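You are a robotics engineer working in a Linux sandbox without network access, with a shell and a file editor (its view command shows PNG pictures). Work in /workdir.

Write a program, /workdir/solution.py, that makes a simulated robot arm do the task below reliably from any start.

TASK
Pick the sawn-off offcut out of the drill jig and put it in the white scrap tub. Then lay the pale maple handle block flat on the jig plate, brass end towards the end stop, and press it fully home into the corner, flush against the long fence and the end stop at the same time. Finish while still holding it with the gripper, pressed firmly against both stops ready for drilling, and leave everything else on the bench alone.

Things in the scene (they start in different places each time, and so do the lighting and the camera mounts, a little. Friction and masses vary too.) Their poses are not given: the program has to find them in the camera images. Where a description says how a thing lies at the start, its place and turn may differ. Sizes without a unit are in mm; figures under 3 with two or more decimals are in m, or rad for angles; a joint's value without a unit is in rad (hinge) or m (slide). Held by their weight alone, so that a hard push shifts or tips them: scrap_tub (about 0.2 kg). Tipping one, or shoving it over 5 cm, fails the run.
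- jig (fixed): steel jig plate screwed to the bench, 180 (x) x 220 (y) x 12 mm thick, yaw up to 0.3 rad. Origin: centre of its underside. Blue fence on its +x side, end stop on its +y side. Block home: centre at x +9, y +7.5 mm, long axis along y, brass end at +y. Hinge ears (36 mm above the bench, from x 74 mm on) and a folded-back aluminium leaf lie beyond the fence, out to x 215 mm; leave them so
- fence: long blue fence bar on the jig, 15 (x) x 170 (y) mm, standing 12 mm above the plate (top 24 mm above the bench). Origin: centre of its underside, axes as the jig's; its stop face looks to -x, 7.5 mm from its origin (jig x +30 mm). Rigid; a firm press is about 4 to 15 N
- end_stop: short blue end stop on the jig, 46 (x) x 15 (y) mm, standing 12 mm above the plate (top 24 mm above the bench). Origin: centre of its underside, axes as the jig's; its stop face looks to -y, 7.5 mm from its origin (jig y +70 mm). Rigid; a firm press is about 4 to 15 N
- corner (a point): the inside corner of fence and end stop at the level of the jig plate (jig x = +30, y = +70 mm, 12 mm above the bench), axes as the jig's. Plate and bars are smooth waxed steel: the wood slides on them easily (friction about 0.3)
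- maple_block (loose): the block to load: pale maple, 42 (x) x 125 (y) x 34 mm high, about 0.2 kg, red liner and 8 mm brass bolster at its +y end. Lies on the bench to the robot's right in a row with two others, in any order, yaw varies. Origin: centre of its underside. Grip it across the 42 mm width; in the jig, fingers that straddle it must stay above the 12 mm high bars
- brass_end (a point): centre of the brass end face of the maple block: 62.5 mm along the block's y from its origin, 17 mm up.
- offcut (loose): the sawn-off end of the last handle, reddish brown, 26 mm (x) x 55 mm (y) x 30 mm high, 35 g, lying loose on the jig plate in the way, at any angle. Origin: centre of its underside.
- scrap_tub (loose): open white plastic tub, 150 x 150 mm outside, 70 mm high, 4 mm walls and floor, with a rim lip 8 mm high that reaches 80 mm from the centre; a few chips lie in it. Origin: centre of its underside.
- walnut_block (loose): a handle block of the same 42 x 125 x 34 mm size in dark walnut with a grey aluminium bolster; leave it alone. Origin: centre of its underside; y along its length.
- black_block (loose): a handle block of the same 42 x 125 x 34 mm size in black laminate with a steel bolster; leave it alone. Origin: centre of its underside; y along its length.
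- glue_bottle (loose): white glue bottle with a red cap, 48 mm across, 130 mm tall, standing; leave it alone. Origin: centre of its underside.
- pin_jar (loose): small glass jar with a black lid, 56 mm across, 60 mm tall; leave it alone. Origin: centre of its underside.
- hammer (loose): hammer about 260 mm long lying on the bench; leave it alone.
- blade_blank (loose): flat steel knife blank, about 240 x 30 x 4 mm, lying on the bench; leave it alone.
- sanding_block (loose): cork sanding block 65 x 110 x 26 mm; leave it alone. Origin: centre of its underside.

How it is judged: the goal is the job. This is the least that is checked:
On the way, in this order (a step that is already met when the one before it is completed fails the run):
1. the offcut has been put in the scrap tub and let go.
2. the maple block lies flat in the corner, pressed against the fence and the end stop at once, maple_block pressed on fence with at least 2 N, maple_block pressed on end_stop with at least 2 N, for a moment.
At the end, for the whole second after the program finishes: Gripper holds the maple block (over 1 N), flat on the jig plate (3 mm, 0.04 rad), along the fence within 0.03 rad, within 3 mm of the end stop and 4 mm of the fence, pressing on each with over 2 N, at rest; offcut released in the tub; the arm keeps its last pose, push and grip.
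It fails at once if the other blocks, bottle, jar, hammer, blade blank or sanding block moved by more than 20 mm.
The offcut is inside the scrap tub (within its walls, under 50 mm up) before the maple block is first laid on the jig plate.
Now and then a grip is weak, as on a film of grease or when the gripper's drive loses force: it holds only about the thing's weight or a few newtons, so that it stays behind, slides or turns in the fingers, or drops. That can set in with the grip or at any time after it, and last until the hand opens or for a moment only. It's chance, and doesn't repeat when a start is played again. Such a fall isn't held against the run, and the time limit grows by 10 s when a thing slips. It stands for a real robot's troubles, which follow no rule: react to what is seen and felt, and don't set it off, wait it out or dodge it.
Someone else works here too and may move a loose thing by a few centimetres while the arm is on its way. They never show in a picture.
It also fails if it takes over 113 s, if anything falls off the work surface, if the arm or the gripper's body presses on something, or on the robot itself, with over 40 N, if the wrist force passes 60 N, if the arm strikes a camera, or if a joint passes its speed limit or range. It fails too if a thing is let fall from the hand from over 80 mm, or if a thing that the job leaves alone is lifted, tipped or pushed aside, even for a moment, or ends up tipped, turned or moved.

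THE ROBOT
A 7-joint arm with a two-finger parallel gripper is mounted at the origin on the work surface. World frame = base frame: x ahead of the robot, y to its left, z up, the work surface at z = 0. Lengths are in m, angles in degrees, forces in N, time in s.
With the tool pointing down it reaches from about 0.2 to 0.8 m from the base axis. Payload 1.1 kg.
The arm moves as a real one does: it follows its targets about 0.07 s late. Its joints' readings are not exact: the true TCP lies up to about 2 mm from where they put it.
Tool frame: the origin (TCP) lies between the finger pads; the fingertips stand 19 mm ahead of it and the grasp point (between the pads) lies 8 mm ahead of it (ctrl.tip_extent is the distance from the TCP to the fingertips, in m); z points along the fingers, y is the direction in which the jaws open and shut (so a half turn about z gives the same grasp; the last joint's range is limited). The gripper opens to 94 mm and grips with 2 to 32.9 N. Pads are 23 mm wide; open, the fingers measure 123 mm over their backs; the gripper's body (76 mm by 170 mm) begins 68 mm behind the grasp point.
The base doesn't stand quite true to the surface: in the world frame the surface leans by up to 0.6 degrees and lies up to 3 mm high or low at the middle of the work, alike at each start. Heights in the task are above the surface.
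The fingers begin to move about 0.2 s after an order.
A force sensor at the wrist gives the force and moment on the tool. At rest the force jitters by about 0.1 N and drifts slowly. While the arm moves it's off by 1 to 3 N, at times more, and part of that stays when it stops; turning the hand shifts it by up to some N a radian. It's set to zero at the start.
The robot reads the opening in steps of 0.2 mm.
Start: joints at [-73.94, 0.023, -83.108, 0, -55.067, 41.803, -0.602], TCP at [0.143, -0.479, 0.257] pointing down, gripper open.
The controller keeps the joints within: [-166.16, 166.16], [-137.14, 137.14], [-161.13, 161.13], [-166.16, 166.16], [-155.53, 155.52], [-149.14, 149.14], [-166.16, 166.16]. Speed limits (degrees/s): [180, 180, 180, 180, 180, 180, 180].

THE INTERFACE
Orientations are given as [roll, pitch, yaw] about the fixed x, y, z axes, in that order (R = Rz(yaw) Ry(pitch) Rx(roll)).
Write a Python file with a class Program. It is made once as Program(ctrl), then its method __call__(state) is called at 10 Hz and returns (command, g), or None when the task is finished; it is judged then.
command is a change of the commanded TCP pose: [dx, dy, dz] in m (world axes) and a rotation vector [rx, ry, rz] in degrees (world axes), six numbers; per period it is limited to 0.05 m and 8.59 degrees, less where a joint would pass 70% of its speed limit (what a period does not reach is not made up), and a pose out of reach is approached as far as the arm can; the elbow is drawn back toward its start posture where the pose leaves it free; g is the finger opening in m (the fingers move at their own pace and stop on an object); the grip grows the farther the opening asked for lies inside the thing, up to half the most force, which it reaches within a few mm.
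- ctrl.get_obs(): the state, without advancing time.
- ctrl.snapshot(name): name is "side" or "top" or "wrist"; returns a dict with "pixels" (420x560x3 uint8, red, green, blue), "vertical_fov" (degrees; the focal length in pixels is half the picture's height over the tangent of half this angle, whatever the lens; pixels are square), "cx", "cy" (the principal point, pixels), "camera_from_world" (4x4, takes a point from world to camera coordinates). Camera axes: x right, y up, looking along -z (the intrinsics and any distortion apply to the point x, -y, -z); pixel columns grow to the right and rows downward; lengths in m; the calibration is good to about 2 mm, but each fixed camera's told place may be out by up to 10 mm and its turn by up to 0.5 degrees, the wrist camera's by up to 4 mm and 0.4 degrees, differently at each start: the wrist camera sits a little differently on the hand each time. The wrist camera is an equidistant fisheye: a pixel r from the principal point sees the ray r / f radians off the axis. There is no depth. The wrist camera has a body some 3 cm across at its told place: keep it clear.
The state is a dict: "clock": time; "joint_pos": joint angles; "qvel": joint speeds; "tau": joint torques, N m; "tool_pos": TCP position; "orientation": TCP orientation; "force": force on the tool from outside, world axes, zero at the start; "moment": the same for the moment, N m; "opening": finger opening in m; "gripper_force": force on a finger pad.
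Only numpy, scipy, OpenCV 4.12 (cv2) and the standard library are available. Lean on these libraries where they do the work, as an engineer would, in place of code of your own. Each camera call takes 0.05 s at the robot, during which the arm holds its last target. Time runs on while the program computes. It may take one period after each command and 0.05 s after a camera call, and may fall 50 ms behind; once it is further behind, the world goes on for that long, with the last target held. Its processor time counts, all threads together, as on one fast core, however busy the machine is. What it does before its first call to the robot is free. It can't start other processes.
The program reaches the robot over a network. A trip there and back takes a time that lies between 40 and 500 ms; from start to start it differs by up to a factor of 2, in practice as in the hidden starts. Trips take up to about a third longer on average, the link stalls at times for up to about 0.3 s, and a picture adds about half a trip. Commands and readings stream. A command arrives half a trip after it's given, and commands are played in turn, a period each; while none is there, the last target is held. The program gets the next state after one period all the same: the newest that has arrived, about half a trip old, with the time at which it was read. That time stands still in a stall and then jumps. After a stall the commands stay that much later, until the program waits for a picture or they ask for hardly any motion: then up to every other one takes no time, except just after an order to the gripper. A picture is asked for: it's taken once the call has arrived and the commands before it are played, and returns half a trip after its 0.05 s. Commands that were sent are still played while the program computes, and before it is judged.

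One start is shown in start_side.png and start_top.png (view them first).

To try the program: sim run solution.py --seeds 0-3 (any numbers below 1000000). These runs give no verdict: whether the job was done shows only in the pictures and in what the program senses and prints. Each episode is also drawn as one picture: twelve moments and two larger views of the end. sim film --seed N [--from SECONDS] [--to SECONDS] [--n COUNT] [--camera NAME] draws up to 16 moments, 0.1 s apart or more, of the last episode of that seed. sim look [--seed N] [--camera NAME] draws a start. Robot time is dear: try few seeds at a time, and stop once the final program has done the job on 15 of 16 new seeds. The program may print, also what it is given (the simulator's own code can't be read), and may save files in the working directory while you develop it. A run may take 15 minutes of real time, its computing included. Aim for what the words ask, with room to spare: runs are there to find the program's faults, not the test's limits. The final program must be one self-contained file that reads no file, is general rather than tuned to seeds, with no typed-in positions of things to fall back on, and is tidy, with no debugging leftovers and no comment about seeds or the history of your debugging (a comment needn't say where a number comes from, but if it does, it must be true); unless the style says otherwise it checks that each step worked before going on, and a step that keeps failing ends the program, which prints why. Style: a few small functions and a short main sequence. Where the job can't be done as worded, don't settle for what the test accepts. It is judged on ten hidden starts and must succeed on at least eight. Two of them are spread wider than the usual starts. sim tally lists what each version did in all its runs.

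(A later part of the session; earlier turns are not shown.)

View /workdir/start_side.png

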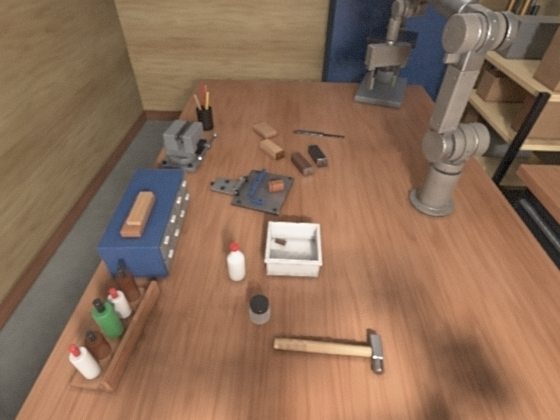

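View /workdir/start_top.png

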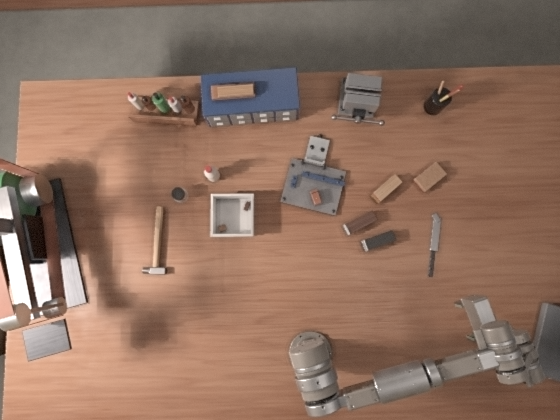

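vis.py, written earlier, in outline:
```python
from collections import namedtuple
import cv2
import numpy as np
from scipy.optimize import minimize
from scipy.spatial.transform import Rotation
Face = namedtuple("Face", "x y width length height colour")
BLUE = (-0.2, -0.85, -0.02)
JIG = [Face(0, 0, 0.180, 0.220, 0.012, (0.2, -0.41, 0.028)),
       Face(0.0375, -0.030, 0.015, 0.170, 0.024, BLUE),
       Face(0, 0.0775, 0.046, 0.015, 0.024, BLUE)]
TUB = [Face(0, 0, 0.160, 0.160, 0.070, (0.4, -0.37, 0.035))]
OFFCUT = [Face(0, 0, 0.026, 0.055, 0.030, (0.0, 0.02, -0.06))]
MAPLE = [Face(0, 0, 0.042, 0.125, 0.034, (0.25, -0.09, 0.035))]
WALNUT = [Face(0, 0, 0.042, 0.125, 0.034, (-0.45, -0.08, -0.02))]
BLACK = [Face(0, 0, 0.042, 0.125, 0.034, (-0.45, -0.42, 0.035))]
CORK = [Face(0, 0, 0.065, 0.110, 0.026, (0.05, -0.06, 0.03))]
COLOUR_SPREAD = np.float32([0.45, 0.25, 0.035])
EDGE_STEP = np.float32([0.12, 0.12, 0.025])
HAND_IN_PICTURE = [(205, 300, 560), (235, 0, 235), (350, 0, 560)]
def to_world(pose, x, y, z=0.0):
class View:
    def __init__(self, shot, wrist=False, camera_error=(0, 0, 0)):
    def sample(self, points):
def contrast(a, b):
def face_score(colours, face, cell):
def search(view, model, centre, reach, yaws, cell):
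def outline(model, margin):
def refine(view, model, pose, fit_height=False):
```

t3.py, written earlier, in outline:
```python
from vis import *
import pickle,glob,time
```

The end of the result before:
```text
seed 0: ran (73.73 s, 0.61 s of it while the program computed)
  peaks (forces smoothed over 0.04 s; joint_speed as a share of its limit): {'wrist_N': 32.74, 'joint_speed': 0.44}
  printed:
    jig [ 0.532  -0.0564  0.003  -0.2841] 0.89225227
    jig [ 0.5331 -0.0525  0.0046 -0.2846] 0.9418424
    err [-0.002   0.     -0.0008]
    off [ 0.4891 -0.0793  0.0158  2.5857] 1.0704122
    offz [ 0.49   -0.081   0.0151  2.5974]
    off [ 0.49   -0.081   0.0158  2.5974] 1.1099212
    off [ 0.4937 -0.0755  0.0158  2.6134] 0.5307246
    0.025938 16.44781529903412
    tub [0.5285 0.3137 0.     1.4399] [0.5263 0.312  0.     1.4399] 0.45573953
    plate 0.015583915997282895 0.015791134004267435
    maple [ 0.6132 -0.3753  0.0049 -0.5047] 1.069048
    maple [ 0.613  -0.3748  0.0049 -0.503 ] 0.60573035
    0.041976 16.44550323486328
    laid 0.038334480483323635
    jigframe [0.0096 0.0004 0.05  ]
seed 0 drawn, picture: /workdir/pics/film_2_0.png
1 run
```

```bash
cd /workdir; cat > t4.py <<'E'
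from vis import *
import pickle,glob,os
np.set_printoptions(precision=2,suppress=True,linewidth=200)
D,L=pickle.load(open(max(glob.glob('d/exp*'),key=os.path.getmtime),'rb'))
for i,(tag,t,o,st) in enumerate(L):
    if tag in('touch','lay','push0','push1') and i%2==0 or tag=='grip' and i%2==0:
        F=[0,0,0,.2843]
        print(tag,round(st['clock'],2),to_world(F,*t[:3])*1e3,to_world(F,*st['tool_pos'])*1e3,to_world(F,*st['force']),to_world(F,*st['moment'])*10,st['orientation'],round(st['opening']*1e3,1),round(st['gripper_force'],1))
I=[d[1]['pixels'][:,:,::-1] for d in D if d[0]=='wrist'];I+=[I[0]*0]*(16-len(I))
cv2.imwrite('m.png',np.vstack([np.hstack(I[r*4:r*4+4]) for r in range(4)]))
E
python3 t4.py
```

View /workdir/m.png

```text
grip 17.86 [493.05  59.73  51.79] [493.21  59.31  52.48] [-0.95 -2.55 -0.59] [-1.08  0.39 -0.31] [ 179.99   -0.   -121.2 ] 50.1 0.0
grip 18.06 [493.05  59.73  51.79] [493.23  59.32  52.5 ] [-0.91 -2.69 -0.59] [-1.11  0.29 -0.23] [ 179.99    0.   -121.2 ] 50.1 0.0
grip 18.26 [493.05  59.73  51.79] [493.22  59.33  52.49] [-0.92 -2.67 -0.39] [-1.08  0.31 -0.26] [ 179.99    0.   -121.2 ] 50.1 0.0
grip 18.46 [493.05  59.73  51.79] [493.24  59.33  52.48] [-1.33 -2.73 -0.17] [-1.19  0.92 -0.21] [ 179.99    0.   -121.2 ] 25.9 16.4
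grip 18.66 [493.05  59.73  51.79] [493.37  59.33  52.5 ] [-0.82 -2.54 -0.78] [-1.1   0.27 -0.27] [-179.99    0.01 -121.2 ] 25.9 16.4
grip 18.86 [493.05  59.73  51.79] [493.36  59.33  52.5 ] [-0.94 -2.48 -0.54] [-1.02  0.27 -0.23] [-179.99    0.01 -121.2 ] 25.9 16.4
grip 19.06 [493.05  59.73  51.79] [493.37  59.34  52.51] [-0.99 -2.65 -0.49] [-1.07  0.35 -0.28] [-179.99    0.01 -121.2 ] 25.9 16.4
grip 19.26 [493.05  59.73  51.79] [493.38  59.33  52.5 ] [-0.97 -2.54 -0.64] [-1.17  0.24 -0.34] [-179.99    0.01 -121.2 ] 25.9 16.4
touch 32.96 [516.46  97.1   41.99] [516.31  96.88  42.85] [ 0.37 -0.1   0.28] [-0.05 -0.16 -0.1 ] [-179.94   -0.     73.71] 0.4 0.0
touch 33.16 [516.46  97.1   41.19] [516.3   96.86  42.84] [0.31 0.1  0.45] [ 0.01 -0.1  -0.03] [-179.93   -0.     73.71] 0.4 0.0
touch 33.36 [516.46  97.1   40.39] [516.51  96.91  42.86] [ 0.54 -0.15  0.63] [ 0.17 -0.06  0.12] [-179.97   -0.01   73.71] 0.4 0.0
touch 33.56 [516.46  97.1   39.59] [517.25  97.02  42.94] [ 0.37 -0.08  0.3 ] [ 0.09 -0.02 -0.02] [179.91  -0.03  73.71] 0.4 0.0
touch 33.76 [516.46  97.1   38.79] [517.4   97.05  42.61] [ 0.47  0.08 -0.16] [ 0.21 -0.11 -0.11] [179.86  -0.04  73.71] 0.4 0.0
touch 33.96 [516.46  97.1   37.99] [516.88  96.97  41.25] [ 0.44 -0.25  0.39] [-0.04 -0.24 -0.05] [179.93  -0.03  73.71] 0.4 0.0
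touch 34.16 [516.46  97.1   37.19] [516.63  96.93  39.84] [ 0.43 -0.21  0.3 ] [ 0.04 -0.13  0.04] [179.99  -0.01  73.71] 0.4 0.0
touch 34.36 [516.46  97.1   36.39] [516.64  96.92  38.98] [0.81 0.03 0.07] [-0.05 -0.36  0.01] [180.    -0.01  73.71] 0.4 0.0
touch 34.56 [516.46  97.1   35.59] [516.62  96.93  38.16] [ 0.27 -0.04  0.14] [ 0.09 -0.23  0.03] [-180.     -0.01   73.71] 0.4 0.0
touch 34.76 [516.46  97.1   34.79] [516.74  96.31  37.36] [0.83 0.22 0.44] [ 0.09 -0.14  0.01] [-180.     -0.01   73.64] 0.4 0.0
touch 34.96 [516.46  97.1   33.99] [516.74  96.31  36.58] [ 0.76 -0.17  0.1 ] [ 0.11 -0.24 -0.04] [-180.     -0.01   73.64] 0.4 0.0
touch 35.16 [516.46  97.1   33.19] [516.73  96.31  35.76] [ 0.97 -0.07 -0.13] [ 0.08 -0.32  0.01] [-180.     -0.01   73.64] 0.4 0.0
touch 35.36 [516.46  97.1   32.39] [516.74  96.31  34.98] [ 0.57 -0.08  0.17] [ 0.02 -0.26  0.09] [-180.     -0.02   73.64] 0.4 0.0
touch 35.56 [516.46  97.1   31.99] [516.76  96.29  34.64] [ 0.01 -0.35  3.93] [-0.43  1.37 -0.  ] [-180.     -0.01   73.64] 0.4 2.0
touch 35.76 [516.46  97.1   31.99] [516.75  96.31  34.58] [-1.33 -0.32  9.03] [-0.97  4.75  0.04] [-179.98   -0.01   73.64] 0.4 4.6
touch 35.96 [516.46  97.1   31.99] [516.74  96.32  34.57] [-1.76 -0.4  11.3 ] [-0.96  5.45 -0.08] [-179.98   -0.01   73.64] 0.4 5.7
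touch 36.16 [516.46  97.1   31.99] [516.74  96.32  34.57] [-1.8  -0.46 11.38] [-1.1   5.5  -0.03] [-179.98   -0.01   73.64] 0.4 5.7
touch 36.36 [516.46  97.1   31.99] [516.76  96.31  34.58] [-2.52 -0.51 11.7 ] [-1.22  7.02 -0.03] [-179.98   -0.01   73.64] 0.4 5.9
touch 36.56 [516.46  97.1   31.99] [516.75  96.32  34.57] [-2.45 -0.55 11.68] [-1.27  7.    0.06] [-179.98   -0.01   73.64] 0.4 5.9
touch 36.76 [516.46  97.1   31.99] [516.74  96.32  34.56] [-2.47 -0.54 11.86] [-1.28  6.95  0.06] [-179.98   -0.01   73.64] 0.4 5.9
touch 36.96 [516.46  97.1   31.99] [516.75  96.31  34.57] [-2.52 -0.51 11.9 ] [-1.29  7.15  0.05] [-179.98   -0.01   73.64] 0.4 5.9
touch 37.16 [516.46  97.1   31.99] [516.76  96.31  34.58] [-2.61 -0.58 11.85] [-1.29  6.95 -0.05] [-179.98   -0.01   73.64] 0.4 5.9
touch 37.36 [516.46  97.1   31.99] [516.76  96.32  34.58] [-2.49 -0.54 11.75] [-1.35  7.1   0.08] [-179.98   -0.01   73.64] 0.4 5.9
touch 37.56 [516.46  97.1   31.99] [516.75  96.31  34.59] [-2.54 -0.51 11.81] [-1.26  7.12 -0.09] [-179.98   -0.01   73.64] 0.4 5.9
touch 37.76 [516.46  97.1   31.99] [516.76  96.31  34.58] [-2.52 -0.6  11.79] [-1.38  7.03  0.07] [-179.98   -0.01   73.64] 0.4 5.9
touch 37.96 [516.46  97.1   31.99] [516.75  96.3   34.58] [-2.44 -0.67 11.8 ] [-1.28  7.13  0.  ] [-179.98   -0.01   73.64] 0.4 5.9
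touch 38.16 [516.46  97.1   31.99] [516.75  96.31  34.57] [-2.45 -0.65 11.75] [-1.44  7.11  0.03] [-179.98   -0.01   73.64] 0.4 5.9
touch 38.36 [516.46  97.1   31.99] [516.75  96.31  34.57] [-2.52 -0.7  11.82] [-1.35  6.9   0.01] [-179.98   -0.01   73.64] 0.4 5.9
grip 46.68 [ 693.57 -187.83   40.88] [ 694.14 -187.78   41.57] [ 0.5  -0.33 -0.13] [-0.06 -0.22  0.01] [179.94  -0.03  61.2 ] 58.0 0.0
grip 46.88 [ 693.57 -187.83   40.88] [ 694.15 -187.78   41.59] [ 0.54 -0.25 -0.1 ] [-0.01 -0.22 -0.02] [179.94  -0.03  61.2 ] 58.0 0.0
grip 47.08 [ 693.57 -187.83   40.88] [ 693.93 -187.73   41.49] [ 0.32 -0.33  0.17] [-0.09 -0.24  0.03] [179.97  -0.03  61.2 ] 45.3 0.0
grip 47.28 [ 693.57 -187.83   40.88] [ 693.94 -187.72   41.52] [ 0.69 -0.13  3.27] [-0.06  0.44 -0.21] [179.96  -0.03  61.2 ] 42.0 16.5
grip 47.48 [ 693.57 -187.83   40.88] [ 693.93 -187.72   41.51] [ 1.47 -0.52  3.02] [-0.54 -1.61 -0.11] [179.96  -0.03  61.21] 42.0 16.5
grip 47.68 [ 693.57 -187.83   40.88] [ 693.91 -187.72   41.53] [ 2.2  -0.59  4.05] [-0.84 -2.77 -0.07] [179.96  -0.03  61.21] 42.0 16.5
grip 47.88 [ 693.57 -187.83   40.88] [ 693.74 -187.66   41.49] [ 2.35 -0.27  4.58] [-0.85 -3.36 -0.03] [179.98  -0.03  61.21] 42.0 16.5
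lay 54.83 [528.47  97.6   56.18] [528.5   97.9   57.24] [ 0.47  0.32 -2.19] [ 0.11 -0.09  0.  ] [-179.99   -0.03   73.75] 42.0 16.4
lay 55.02 [528.47  97.6   55.38] [528.49  97.89  57.24] [ 0.26  0.3  -2.23] [ 0.12 -0.19 -0.06] [-179.98   -0.03   73.75] 42.0 16.4
lay 55.23 [528.47  97.6   54.58] [528.9   97.96  57.29] [ 0.39  0.34 -2.49] [ 0.32 -0.2  -0.12] [179.95  -0.04  73.75] 42.0 16.4
lay 55.42 [528.47  97.6   53.78] [528.58  97.9   56.57] [ 0.51  0.28 -2.14] [ 0.12 -0.27  0.  ] [179.97  -0.04  73.75] 42.0 16.4
lay 55.62 [528.47  97.6   52.98] [528.5   97.89  55.07] [ 0.5  -0.09 -2.42] [ 0.01 -0.15 -0.1 ] [-179.99   -0.03   73.75] 42.0 16.4
lay 55.83 [528.47  97.6   52.18] [528.55  97.87  54.37] [ 0.43  0.69 -2.48] [ 0.6  -0.17 -0.05] [-179.99   -0.03   73.74] 42.0 16.4
lay 56.02 [528.47  97.6   51.38] [528.78  97.18  53.95] [-0.15 -0.07  0.09] [ 0.62  0.72 -0.05] [179.99  -0.03  73.67] 42.0 16.4
lay 56.23 [528.47  97.6   51.38] [528.77  97.16  53.93] [-2.   -0.46  6.04] [ 0.05  3.77 -0.05] [-180.     -0.03   73.67] 42.0 16.4
lay 56.42 [528.47  97.6   51.38] [529.01  97.19  53.93] [-2.1  -0.51  8.63] [-0.45  5.46  0.04] [179.97  -0.04  73.67] 42.0 16.5
lay 56.62 [528.47  97.6   51.38] [529.    97.19  53.93] [-2.16 -0.54  8.65] [-0.54  5.41  0.02] [179.97  -0.04  73.67] 42.0 16.5
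lay 56.83 [528.47  97.6   51.38] [528.99  97.21  53.92] [-2.14 -0.68  8.76] [-0.44  5.41 -0.01] [179.97  -0.04  73.67] 42.0 16.5
lay 57.02 [528.47  97.6   51.38] [529.01  97.2   53.93] [-2.23 -0.45  8.66] [-0.62  5.47  0.08] [179.97  -0.04  73.67] 42.0 16.5
push0 57.58 [529.27  97.6   51.38] [528.99  97.2   53.92] [-2.03 -0.48  8.76] [-0.53  5.43 -0.06] [179.97  -0.04  73.67] 42.0 16.5
push0 57.77 [530.07  97.6   51.38] [529.    97.19  53.91] [-2.21 -0.57  8.8 ] [-0.49  5.36 -0.02] [179.97  -0.04  73.67] 42.0 16.5
push0 57.98 [530.87  97.6   51.38] [529.    97.2   53.89] [-5.04 -0.87 19.25] [-1.12 10.1  -0.01] [179.99  -0.03  73.66] 42.0 16.5
push0 58.17 [531.67  97.6   51.38] [528.99  97.2   53.86] [-5.72 -1.21 23.94] [-1.34 11.59 -0.05] [-179.99   -0.03   73.67] 42.0 16.5
push0 58.38 [532.47  97.6   51.38] [529.41  97.25  53.85] [-6.24 -1.31 24.46] [-2.02 11.93  0.05] [-179.94   -0.02   73.67] 42.0 16.5
push0 58.58 [533.27  97.6   51.38] [530.26  97.39  53.84] [-6.12 -1.44 24.26] [-2.49 12.27 -0.05] [-179.95   -0.02   73.67] 42.0 16.5
push0 58.77 [534.07  97.6   51.38] [531.05  97.52  53.84] [-6.18 -1.55 24.1 ] [-2.38 12.26 -0.12] [-179.95   -0.02   73.67] 42.0 16.5
push0 58.98 [534.87  97.6   51.38] [531.82  97.66  53.83] [-6.38 -1.37 23.98] [-2.39 12.32 -0.03] [-179.95   -0.02   73.67] 42.0 16.5
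push0 59.17 [535.67  97.6   51.38] [532.79  97.68  53.83] [-6.36  1.36 24.02] [ 2.58 13.55  0.06] [-179.98   -0.04   73.64] 42.0 16.5
push0 59.38 [536.47  97.6   51.38] [533.4   97.6   53.81] [-6.33  1.25 23.7 ] [ 2.42 12.59  0.07] [-179.95   -0.03   73.62] 42.0 16.5
push0 59.58 [537.27  97.6   51.38] [534.31  97.57  53.81] [-6.29  0.81 23.55] [ 1.73 12.9   0.09] [-179.96   -0.03   73.6 ] 42.0 16.5
push0 59.77 [538.07  97.6   51.38] [535.12  97.53  53.81] [-6.35  0.71 23.49] [ 1.52 12.8  -0.02] [-179.96   -0.03   73.61] 42.0 16.5
push0 59.98 [538.87  97.6   51.38] [535.9   97.48  53.8 ] [-5.82  0.65 23.62] [ 1.27 12.77  0.06] [-179.96   -0.03   73.61] 42.0 16.5
push0 60.17 [538.87  97.6   51.38] [536.04  97.48  53.75] [-7.81  0.99 24.77] [ 2.03 15.81 -0.37] [-179.85   -0.01   73.6 ] 42.0 16.5
push0 60.38 [538.87  97.6   51.38] [536.08  97.48  53.72] [-9.22  1.09 25.88] [ 2.23 18.77 -0.56] [-179.75    0.     73.6 ] 42.0 16.5
push0 60.58 [538.87  97.6   51.38] [536.07  97.47  53.7 ] [-9.25  1.11 25.85] [ 2.28 18.71 -0.52] [-179.75    0.     73.6 ] 42.0 16.5
push0 60.77 [538.87  97.6   51.38] [536.07  97.47  53.71] [-9.21  1.04 25.95] [ 2.25 18.8  -0.52] [-179.75    0.     73.6 ] 42.0 16.5
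push0 60.98 [538.87  97.6   51.38] [536.08  97.47  53.72] [-9.11  1.08 25.92] [ 2.37 18.79 -0.59] [-179.75    0.     73.6 ] 42.0 16.5
push0 61.17 [538.87  97.6   51.38] [536.07  97.48  53.71] [-9.06  1.07 25.89] [ 2.3  18.76 -0.58] [-179.75    0.     73.6 ] 42.0 16.5
push0 61.38 [538.87  97.6   51.38] [536.06  97.47  53.69] [-9.16  1.03 25.96] [ 2.23 18.79 -0.54] [-179.74    0.     73.6 ] 42.0 16.5
push0 61.58 [538.87  97.6   51.38] [536.08  97.48  53.72] [-9.15  1.07 25.86] [ 2.24 18.75 -0.66] [-179.75    0.     73.6 ] 42.0 16.5
push0 61.77 [538.87  97.6   51.38] [536.06  97.47  53.7 ] [-9.12  1.05 25.85] [ 2.31 18.64 -0.42] [-179.75    0.     73.6 ] 42.0 16.5
push0 61.98 [538.87  97.6   51.38] [536.07  97.46  53.71] [-9.07  1.03 25.93] [ 2.26 18.75 -0.56] [-179.75    0.     73.6 ] 42.0 16.5
push0 62.17 [538.87  97.6   51.38] [536.07  97.47  53.71] [-9.19  1.09 25.95] [ 2.33 18.59 -0.67] [-179.75    0.     73.6 ] 42.0 16.5
push0 62.38 [538.87  97.6   51.38] [536.06  97.48  53.7 ] [-9.1   1.07 25.9 ] [ 2.32 18.75 -0.6 ] [-179.74    0.     73.6 ] 42.0 16.5
push0 62.58 [538.87  97.6   51.38] [536.07  97.48  53.72] [-9.14  1.14 26.  ] [ 2.27 18.66 -0.55] [-179.75    0.     73.6 ] 42.0 16.5
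push0 62.77 [538.87  97.6   51.38] [536.07  97.47  53.7 ] [-9.26  1.09 25.94] [ 2.26 18.69 -0.53] [-179.75    0.     73.6 ] 42.0 16.5
push0 62.98 [538.87  97.6   51.38] [536.05  97.47  53.69] [-9.1   1.07 25.88] [ 2.19 18.82 -0.6 ] [-179.74    0.     73.6 ] 42.0 16.5
push1 63.52 [538.87  98.4   51.38] [536.06  97.48  53.71] [-9.15  1.08 26.02] [ 2.27 18.78 -0.63] [-179.74    0.     73.6 ] 42.0 16.5
push1 63.73 [538.87  99.2   51.38] [536.08  97.48  53.71] [-9.17  1.11 25.84] [ 2.36 18.76 -0.62] [-179.75    0.     73.6 ] 42.0 16.5
push1 63.92 [538.87 100.    51.38] [536.05  97.48  53.7 ] [-9.16  1.01 25.94] [ 2.33 18.79 -0.55] [-179.74    0.     73.6 ] 42.0 16.5
push1 64.12 [538.87 100.8   51.38] [536.08  97.48  53.72] [-9.18  1.09 25.91] [ 2.35 18.68 -0.63] [-179.75    0.     73.6 ] 42.0 16.5
push1 64.33 [538.87 101.6   51.38] [536.08  97.46  53.67] [-10.61   0.47  26.86] [ 1.68 21.58  0.52] [-179.68    0.02   73.55] 42.0 16.5
push1 64.53 [538.87 102.4   51.38] [536.1   97.45  53.68] [-10.76   0.54  26.66] [ 1.17 22.13  1.43] [-179.65    0.02   73.52] 42.0 16.5
push1 64.72 [538.87 103.2   51.38] [536.11  97.46  53.67] [-10.99   0.16  27.61] [ 0.72 22.77  2.21] [-179.63    0.03   73.48] 42.0 16.5
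push1 64.92 [538.87 104.    51.38] [536.1   97.44  53.63] [-11.33  -0.02  27.75] [ 0.18 23.41  2.91] [-179.61    0.03   73.44] 42.0 16.5
push1 65.12 [538.87 104.8   51.38] [536.11  97.43  53.63] [-11.26  -0.55  28.04] [-0.5  24.16  3.49] [-179.58    0.04   73.38] 42.0 16.5
push1 65.33 [538.87 105.6   51.38] [536.12  97.43  53.62] [-11.55  -1.03  28.42] [-1.38 24.66  4.05] [-179.56    0.04   73.33] 42.0 16.5
push1 65.53 [538.87 106.    51.38] [536.12  97.48  53.62] [-10.81  -6.81  28.66] [-12.02  23.48   4.62] [-179.54    0.07   73.31] 42.0 16.5
push1 65.72 [538.87 106.    51.38] [536.12  97.49  53.6 ] [-11.03  -8.15  28.97] [-14.3   23.74   4.94] [-179.53    0.13   73.29] 42.0 16.5
push1 65.92 [538.87 106.    51.38] [536.12  97.51  53.54] [-11.14  -8.38  29.46] [-14.78  23.19   3.8 ] [-179.52    0.15   73.22] 42.0 16.5
push1 66.12 [538.87 106.    51.38] [536.12  97.53  53.55] [-11.05  -8.41  29.32] [-14.71  23.24   3.87] [-179.52    0.15   73.22] 42.0 16.5
push1 66.33 [538.87 106.    51.38] [536.12  97.52  53.57] [-11.06  -8.43  29.43] [-14.76  23.14   3.71] [-179.53    0.15   73.22] 42.0 16.5
push1 66.53 [538.87 106.    51.38] [536.11  97.53  53.56] [-11.02  -8.48  29.35] [-14.81  23.21   3.86] [-179.52    0.15   73.22] 42.0 16.5
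push1 66.72 [538.87 106.    51.38] [536.12  97.53  53.55] [-10.93  -8.39  29.45] [-14.68  23.24   3.81] [-179.52    0.15   73.22] 42.0 16.5
push1 66.92 [538.87 106.    51.38] [536.12  97.51  53.56] [-11.09  -8.46  29.33] [-14.79  23.2    3.78] [-179.52    0.15   73.22] 42.0 16.5
push1 67.12 [538.87 106.    51.38] [536.11  97.52  53.54] [-10.84  -8.42  29.39] [-14.72  23.16   3.73] [-179.52    0.15   73.22] 42.0 16.5
push1 67.33 [538.87 106.    51.38] [536.12  97.52  53.55] [-11.14  -8.33  29.42] [-14.81  23.21   3.8 ] [-179.53    0.15   73.22] 42.0 16.5
push1 67.53 [538.87 106.    51.38] [536.12  97.52  53.56] [-11.01  -8.37  29.46] [-14.8   23.26   3.81] [-179.52    0.15   73.22] 42.0 16.5
push1 67.72 [538.87 106.    51.38] [536.12  97.52  53.56] [-11.09  -8.52  29.4 ] [-14.9   23.13   3.8 ] [-179.53    0.15   73.22] 42.0 16.5
push1 67.92 [538.87 106.    51.38] [536.12  97.52  53.56] [-11.03  -8.58  29.44] [-14.72  23.2    3.82] [-179.53    0.15   73.22] 42.0 16.5
push1 68.12 [538.87 106.    51.38] [536.1   97.51  53.54] [-11.04  -8.45  29.39] [-14.74  23.28   3.74] [-179.52    0.15   73.22] 42.0 16.5
push1 68.33 [538.87 106.    51.38] [536.12  97.51  53.55] [-10.95  -8.58  29.44] [-14.77  23.11   3.85] [-179.52    0.15   73.22] 42.0 16.5
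push1 69.22 [538.87 106.    51.38] [536.11  97.52  53.54] [-11.02  -8.47  29.46] [-14.76  23.21   3.73] [-179.52    0.15   73.22] 42.0 16.5
push1 69.42 [538.87 106.    51.38] [536.11  97.52  53.55] [-11.04  -8.57  29.4 ] [-14.76  23.25   3.76] [-179.52    0.15   73.22] 42.0 16.5
push1 69.62 [538.87 106.    51.38] [536.12  97.52  53.55] [-11.03  -8.51  29.33] [-14.8   23.15   3.76] [-179.52    0.15   73.22] 42.0 16.5
push1 69.83 [538.87 106.    51.38] [536.12  97.53  53.57] [-11.02  -8.43  29.45] [-14.77  23.21   3.87] [-179.53    0.14   73.22] 42.0 16.5
push1 70.03 [538.87 106.    51.38] [536.1   97.53  53.54] [-11.04  -8.44  29.42] [-14.89  23.34   3.8 ] [-179.52    0.15   73.22] 42.0 16.5
push1 70.22 [538.87 106.    51.38] [536.11  97.53  53.55] [-10.98  -8.41  29.41] [-14.72  23.09   3.66] [-179.52    0.15   73.22] 42.0 16.5
push1 70.42 [538.87 106.    51.38] [536.12  97.52  53.55] [-11.02  -8.55  29.42] [-14.76  23.25   3.72] [-179.52    0.15   73.22] 42.0 16.5
push1 70.62 [538.87 106.    51.38] [536.12  97.52  53.57] [-10.98  -8.39  29.38] [-14.79  23.25   3.83] [-179.53    0.15   73.22] 42.0 16.5
push1 70.83 [538.87 106.    51.38] [536.12  97.53  53.56] [-11.07  -8.4   29.39] [-14.88  23.25   3.71] [-179.53    0.15   73.22] 42.0 16.5
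push1 71.03 [538.87 106.    51.38] [536.12  97.54  53.54] [-11.08  -8.4   29.37] [-14.76  23.18   3.84] [-179.52    0.15   73.22] 42.0 16.5
push1 71.22 [538.87 106.    51.38] [536.1   97.52  53.55] [-10.95  -8.52  29.43] [-14.81  23.18   3.69] [-179.52    0.15   73.22] 42.0 16.5
push1 71.42 [538.87 106.    51.38] [536.12  97.54  53.55] [-11.    -8.51  29.43] [-14.86  23.2    3.73] [-179.53    0.15   73.22] 42.0 16.5
push1 71.62 [538.87 106.    51.38] [536.11  97.52  53.55] [-11.05  -8.56  29.45] [-14.71  23.18   3.76] [-179.52    0.15   73.22] 42.0 16.5
push1 71.83 [538.87 106.    51.38] [536.12  97.53  53.56] [-11.09  -8.56  29.46] [-14.76  23.23   3.87] [-179.52    0.15   73.22] 42.0 16.5
push1 72.03 [538.87 106.    51.38] [536.12  97.52  53.56] [-11.1   -8.48  29.35] [-14.71  23.28   3.87] [-179.52    0.15   73.22] 42.0 16.5
```

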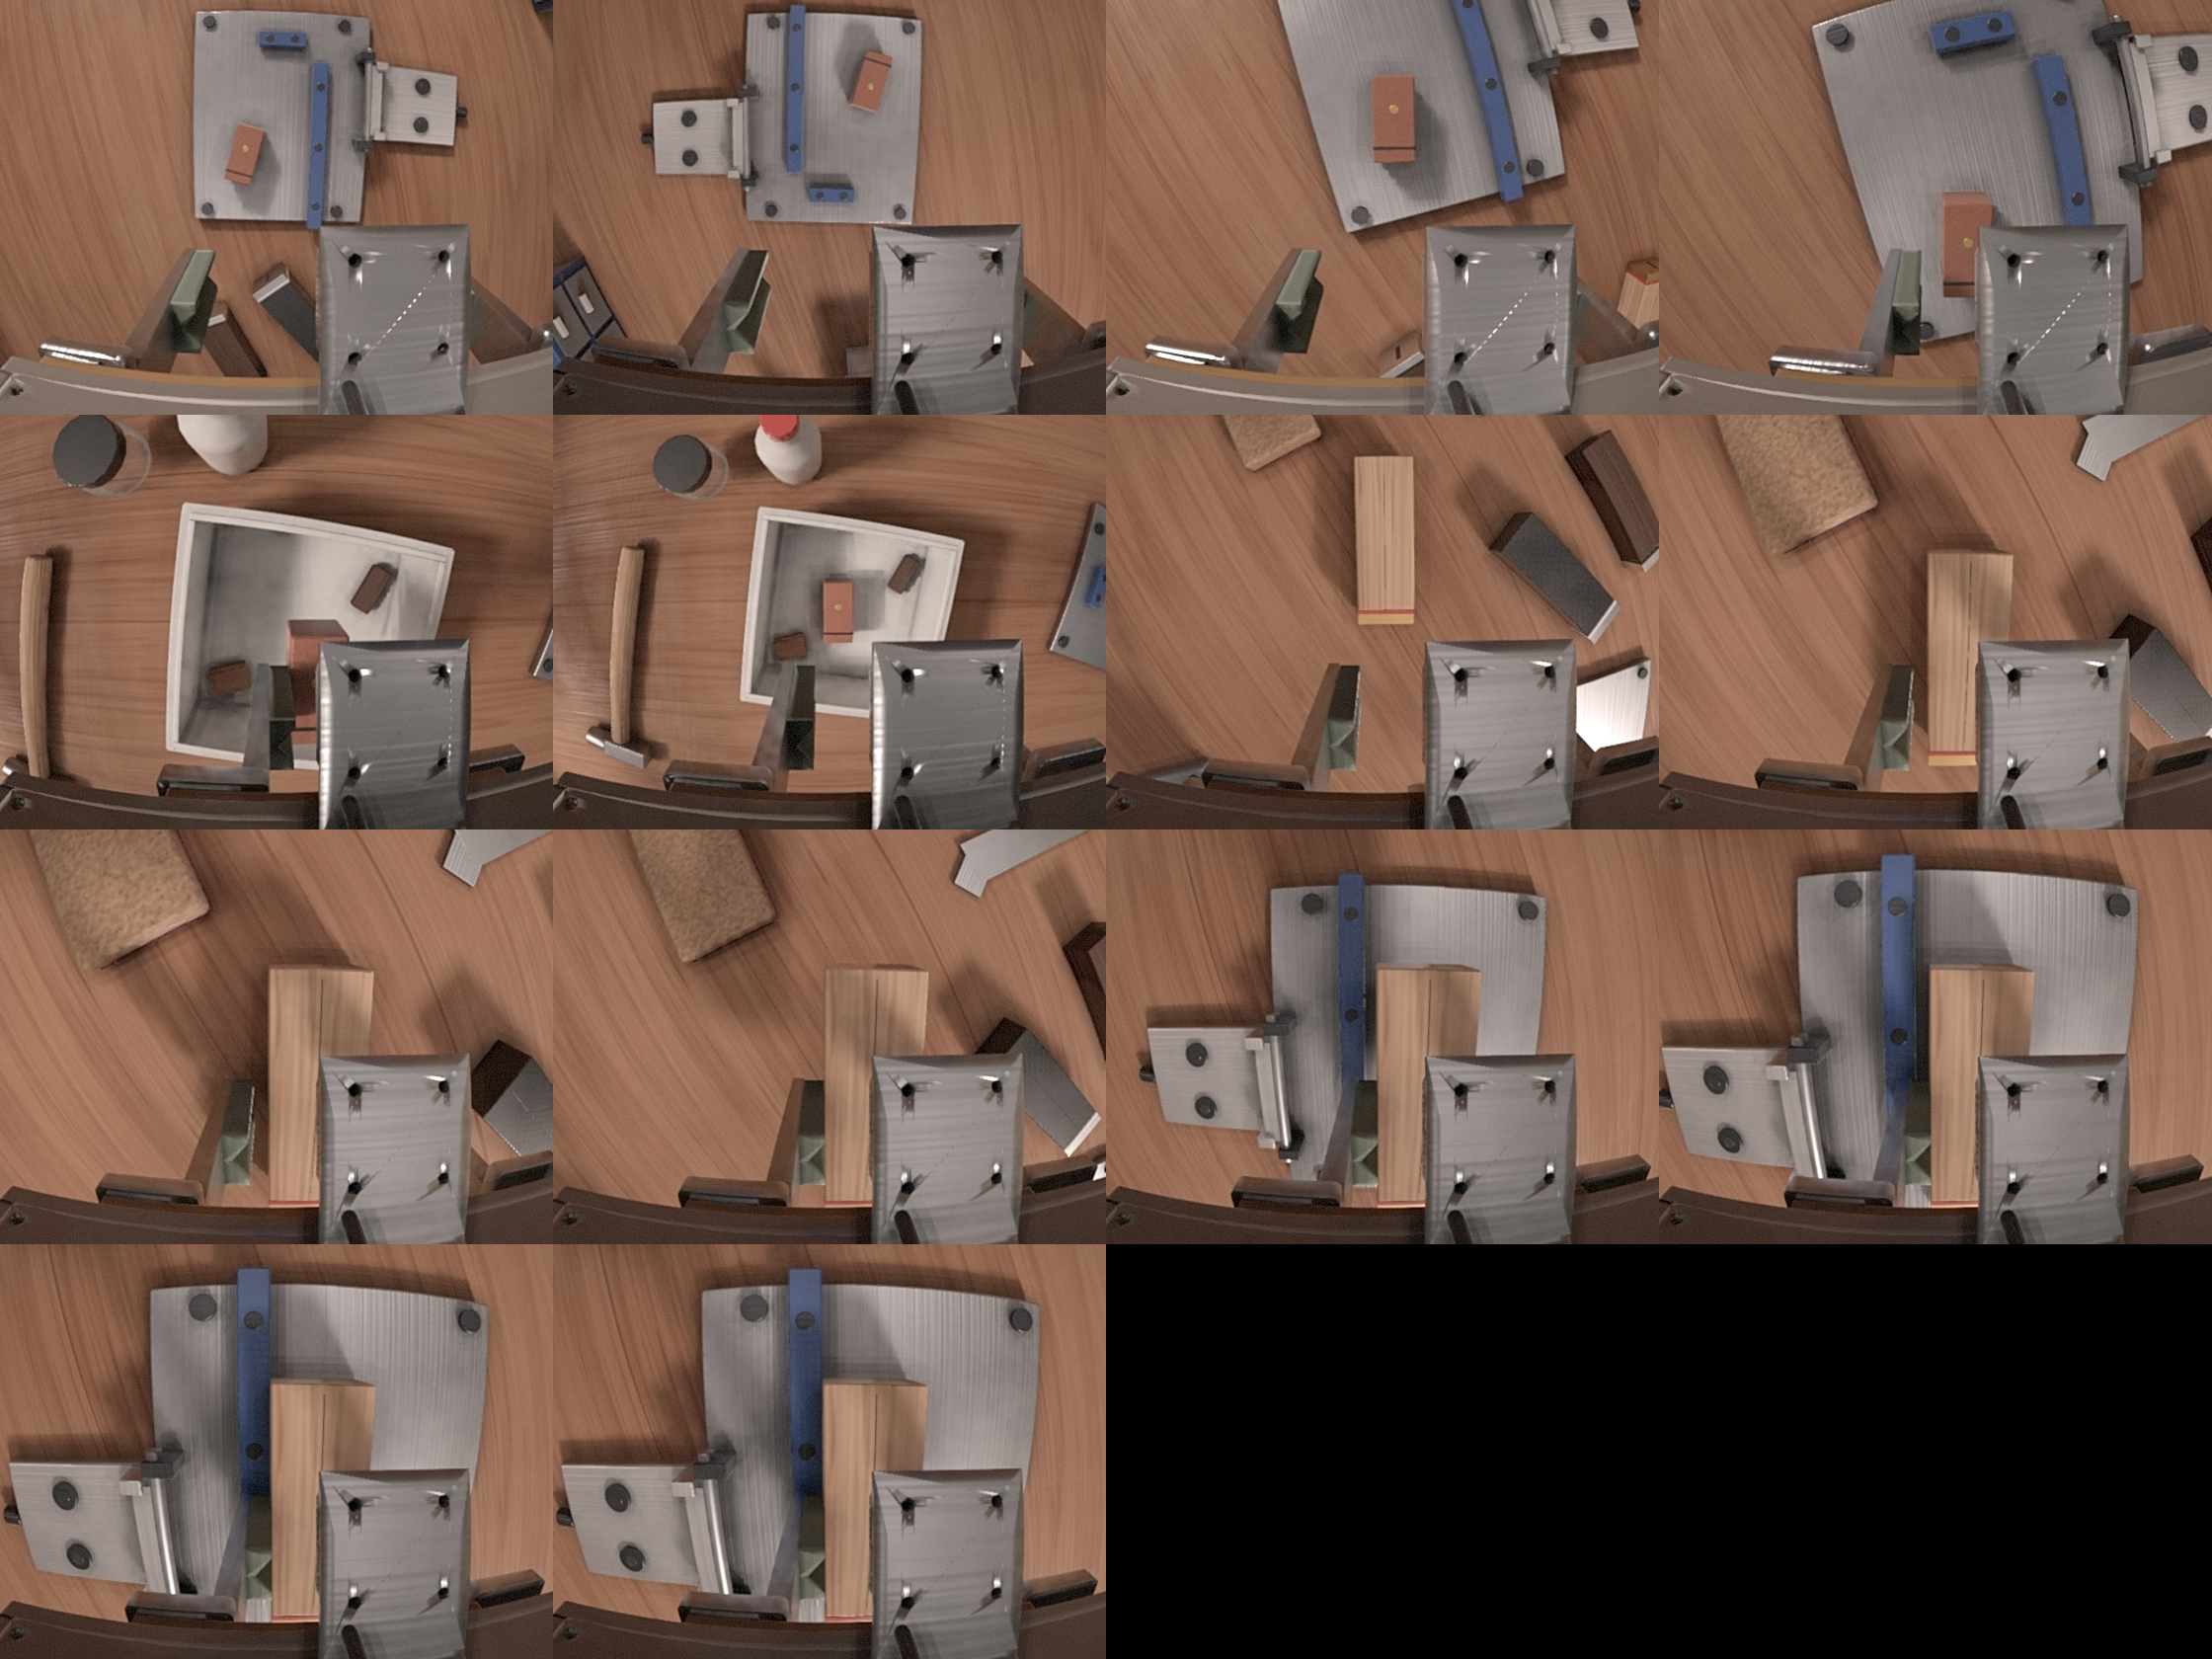

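```bash
cd /workdir; for s in $(seq 36 107); do p=$(sim look --seed $s --camera top | awk '{print $2}'); mv $p looks/top_$s.png; done
cat > t5.py <<'E'
from t3 import *
import sys
full=np.radians(np.arange(0,180,7.5));R=[];out=[]
def blank(v,m,p):
    im=np.zeros((420,560),np.uint8);draw(im,v,m,p,255);h=cv2.convexHull(cv2.findNonZero(im));cv2.fillConvexPoly(im,h,255);v.image[cv2.erode(im,np.ones((3,3)))>0]=np.nan
for s in range(108):
    sh=dict(D[0][1]);im=cv2.imread(f'looks/top_{s}.png');sh['pixels']=im[:,:,::-1].copy();v=View(sh)
    j,js=search(v,JIG,(.5,0,0),.3,np.radians(np.arange(-30,31,5)),.003);draw(im,v,JIG,j,(0,255,0))
    t,ts=search(v,TUB,(.45,.2,0),.3,full[:12],.003);draw(im,v,TUB,t,(0,255,0))
    mp,ms=search(v,MAPLE,(.48,-.28,0),.3,full-np.pi/2,.003);mp=refine(v,MAPLE,mp);draw(im,v,MAPLE,mp,(0,255,0));blank(v,MAPLE,mp);g=[];gg=[]
    for m,col in((CORK,(255,255,0)),(BLACK,(255,0,0)),(WALNUT,(0,0,255))):
        p,sc=search(v,m,(.48,-.28,0),.3,full,.003);p=refine(v,m,p);draw(im,v,m,p,col);blank(v,m,p)
        q=to_world([0,0,0,-mp[3]],*(to_world(p,*outline(m,0))-mp[:3]).T)
        k=abs(q[:,1])<.015;g.append(np.min(abs(q[k,0]),initial=1)-.021);gg.append(np.hypot(np.maximum(abs(q[:,0])-.021,0),np.maximum(abs(q[:,1])-.0625,0)).min())
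    R.append((min(g)*1e3,min(gg)*1e3,s,*mp[:2],np.degrees(mp[3]),js,ts,ms,*j[:2],*t[:2]));out.append(im[110:320,140:480])
R=np.array(R);o=R[:,0].argsort();print(R[o][:14]);print(R.min(0),R.max(0),sep='\n');print(np.sort(R[:,1])[:20])
out=out[36:]
cv2.imwrite('m.png',cv2.resize(np.vstack([np.hstack(out[r*8:r*8+8]) for r in range(9)]),None,fx=.8,fy=.8,interpolation=cv2.INTER_AREA))
E
python3 t5.py
```

View /workdir/m.png

```text
[[29.894 29.894 18.     0.634 -0.226 -5.231  0.677  1.052  0.953  0.528  0.045  0.513  0.408]
 [30.692 29.436 30.     0.593 -0.317 19.117  0.721  1.002  0.966  0.529  0.012  0.405  0.416]
 [31.283 31.283 15.     0.603 -0.208 43.673  0.653  1.031  1.03   0.579  0.053  0.4    0.463]
 [31.904 30.449 26.     0.574 -0.281 11.72   0.588  0.944  0.978  0.569  0.108  0.573  0.362]
 [34.595 32.204 11.     0.634 -0.372 10.538  0.734  1.065  1.025  0.438  0.116  0.453  0.398]
 [35.112 30.094 80.     0.566 -0.385  3.288  0.65   0.993  0.955  0.503  0.067  0.492  0.323]
 [35.349 28.499 21.     0.533 -0.357 -4.114  0.566  0.987  1.045  0.649 -0.024  0.468  0.479]
 [36.836 31.68  34.     0.579 -0.302 18.626  0.58   0.941  1.03   0.515 -0.002  0.398  0.299]
 [36.848 33.592 31.     0.482 -0.332 -3.459  0.643  1.067  0.963  0.608 -0.027  0.547  0.382]
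 [37.431 36.438 49.     0.547 -0.369 -6.422  0.637  0.999  1.038  0.649 -0.047  0.348  0.41 ]
 [37.679 37.679 33.     0.463 -0.277 14.818  0.725  1.069  1.1    0.562 -0.029  0.528  0.405]
 [38.685 38.685 50.     0.462 -0.199 55.782  0.707  0.912  0.94   0.563  0.101  0.384  0.413]
 [39.18  39.18  73.     0.547 -0.338 -6.602  0.733  1.082  1.096  0.602 -0.078  0.372  0.368]
 [39.255 39.255 47.     0.565 -0.244  8.961  0.614  1.066  1.047  0.625  0.103  0.434  0.319]]
[ 29.894  26.47    0.      0.302  -0.42  -33.355   0.367   0.857   0.824   0.421  -0.139   0.318   0.242]
[979.    173.443 107.      0.663  -0.141  55.782   0.787   1.119   1.143   0.673   0.23    0.615   0.479]
[26.47  27.543 27.572 27.574 28.174 28.219 28.499 29.436 29.894 29.99  30.094 30.449 30.79  31.283 31.68  31.742 32.204 32.79  33.323 33.37 ]
```

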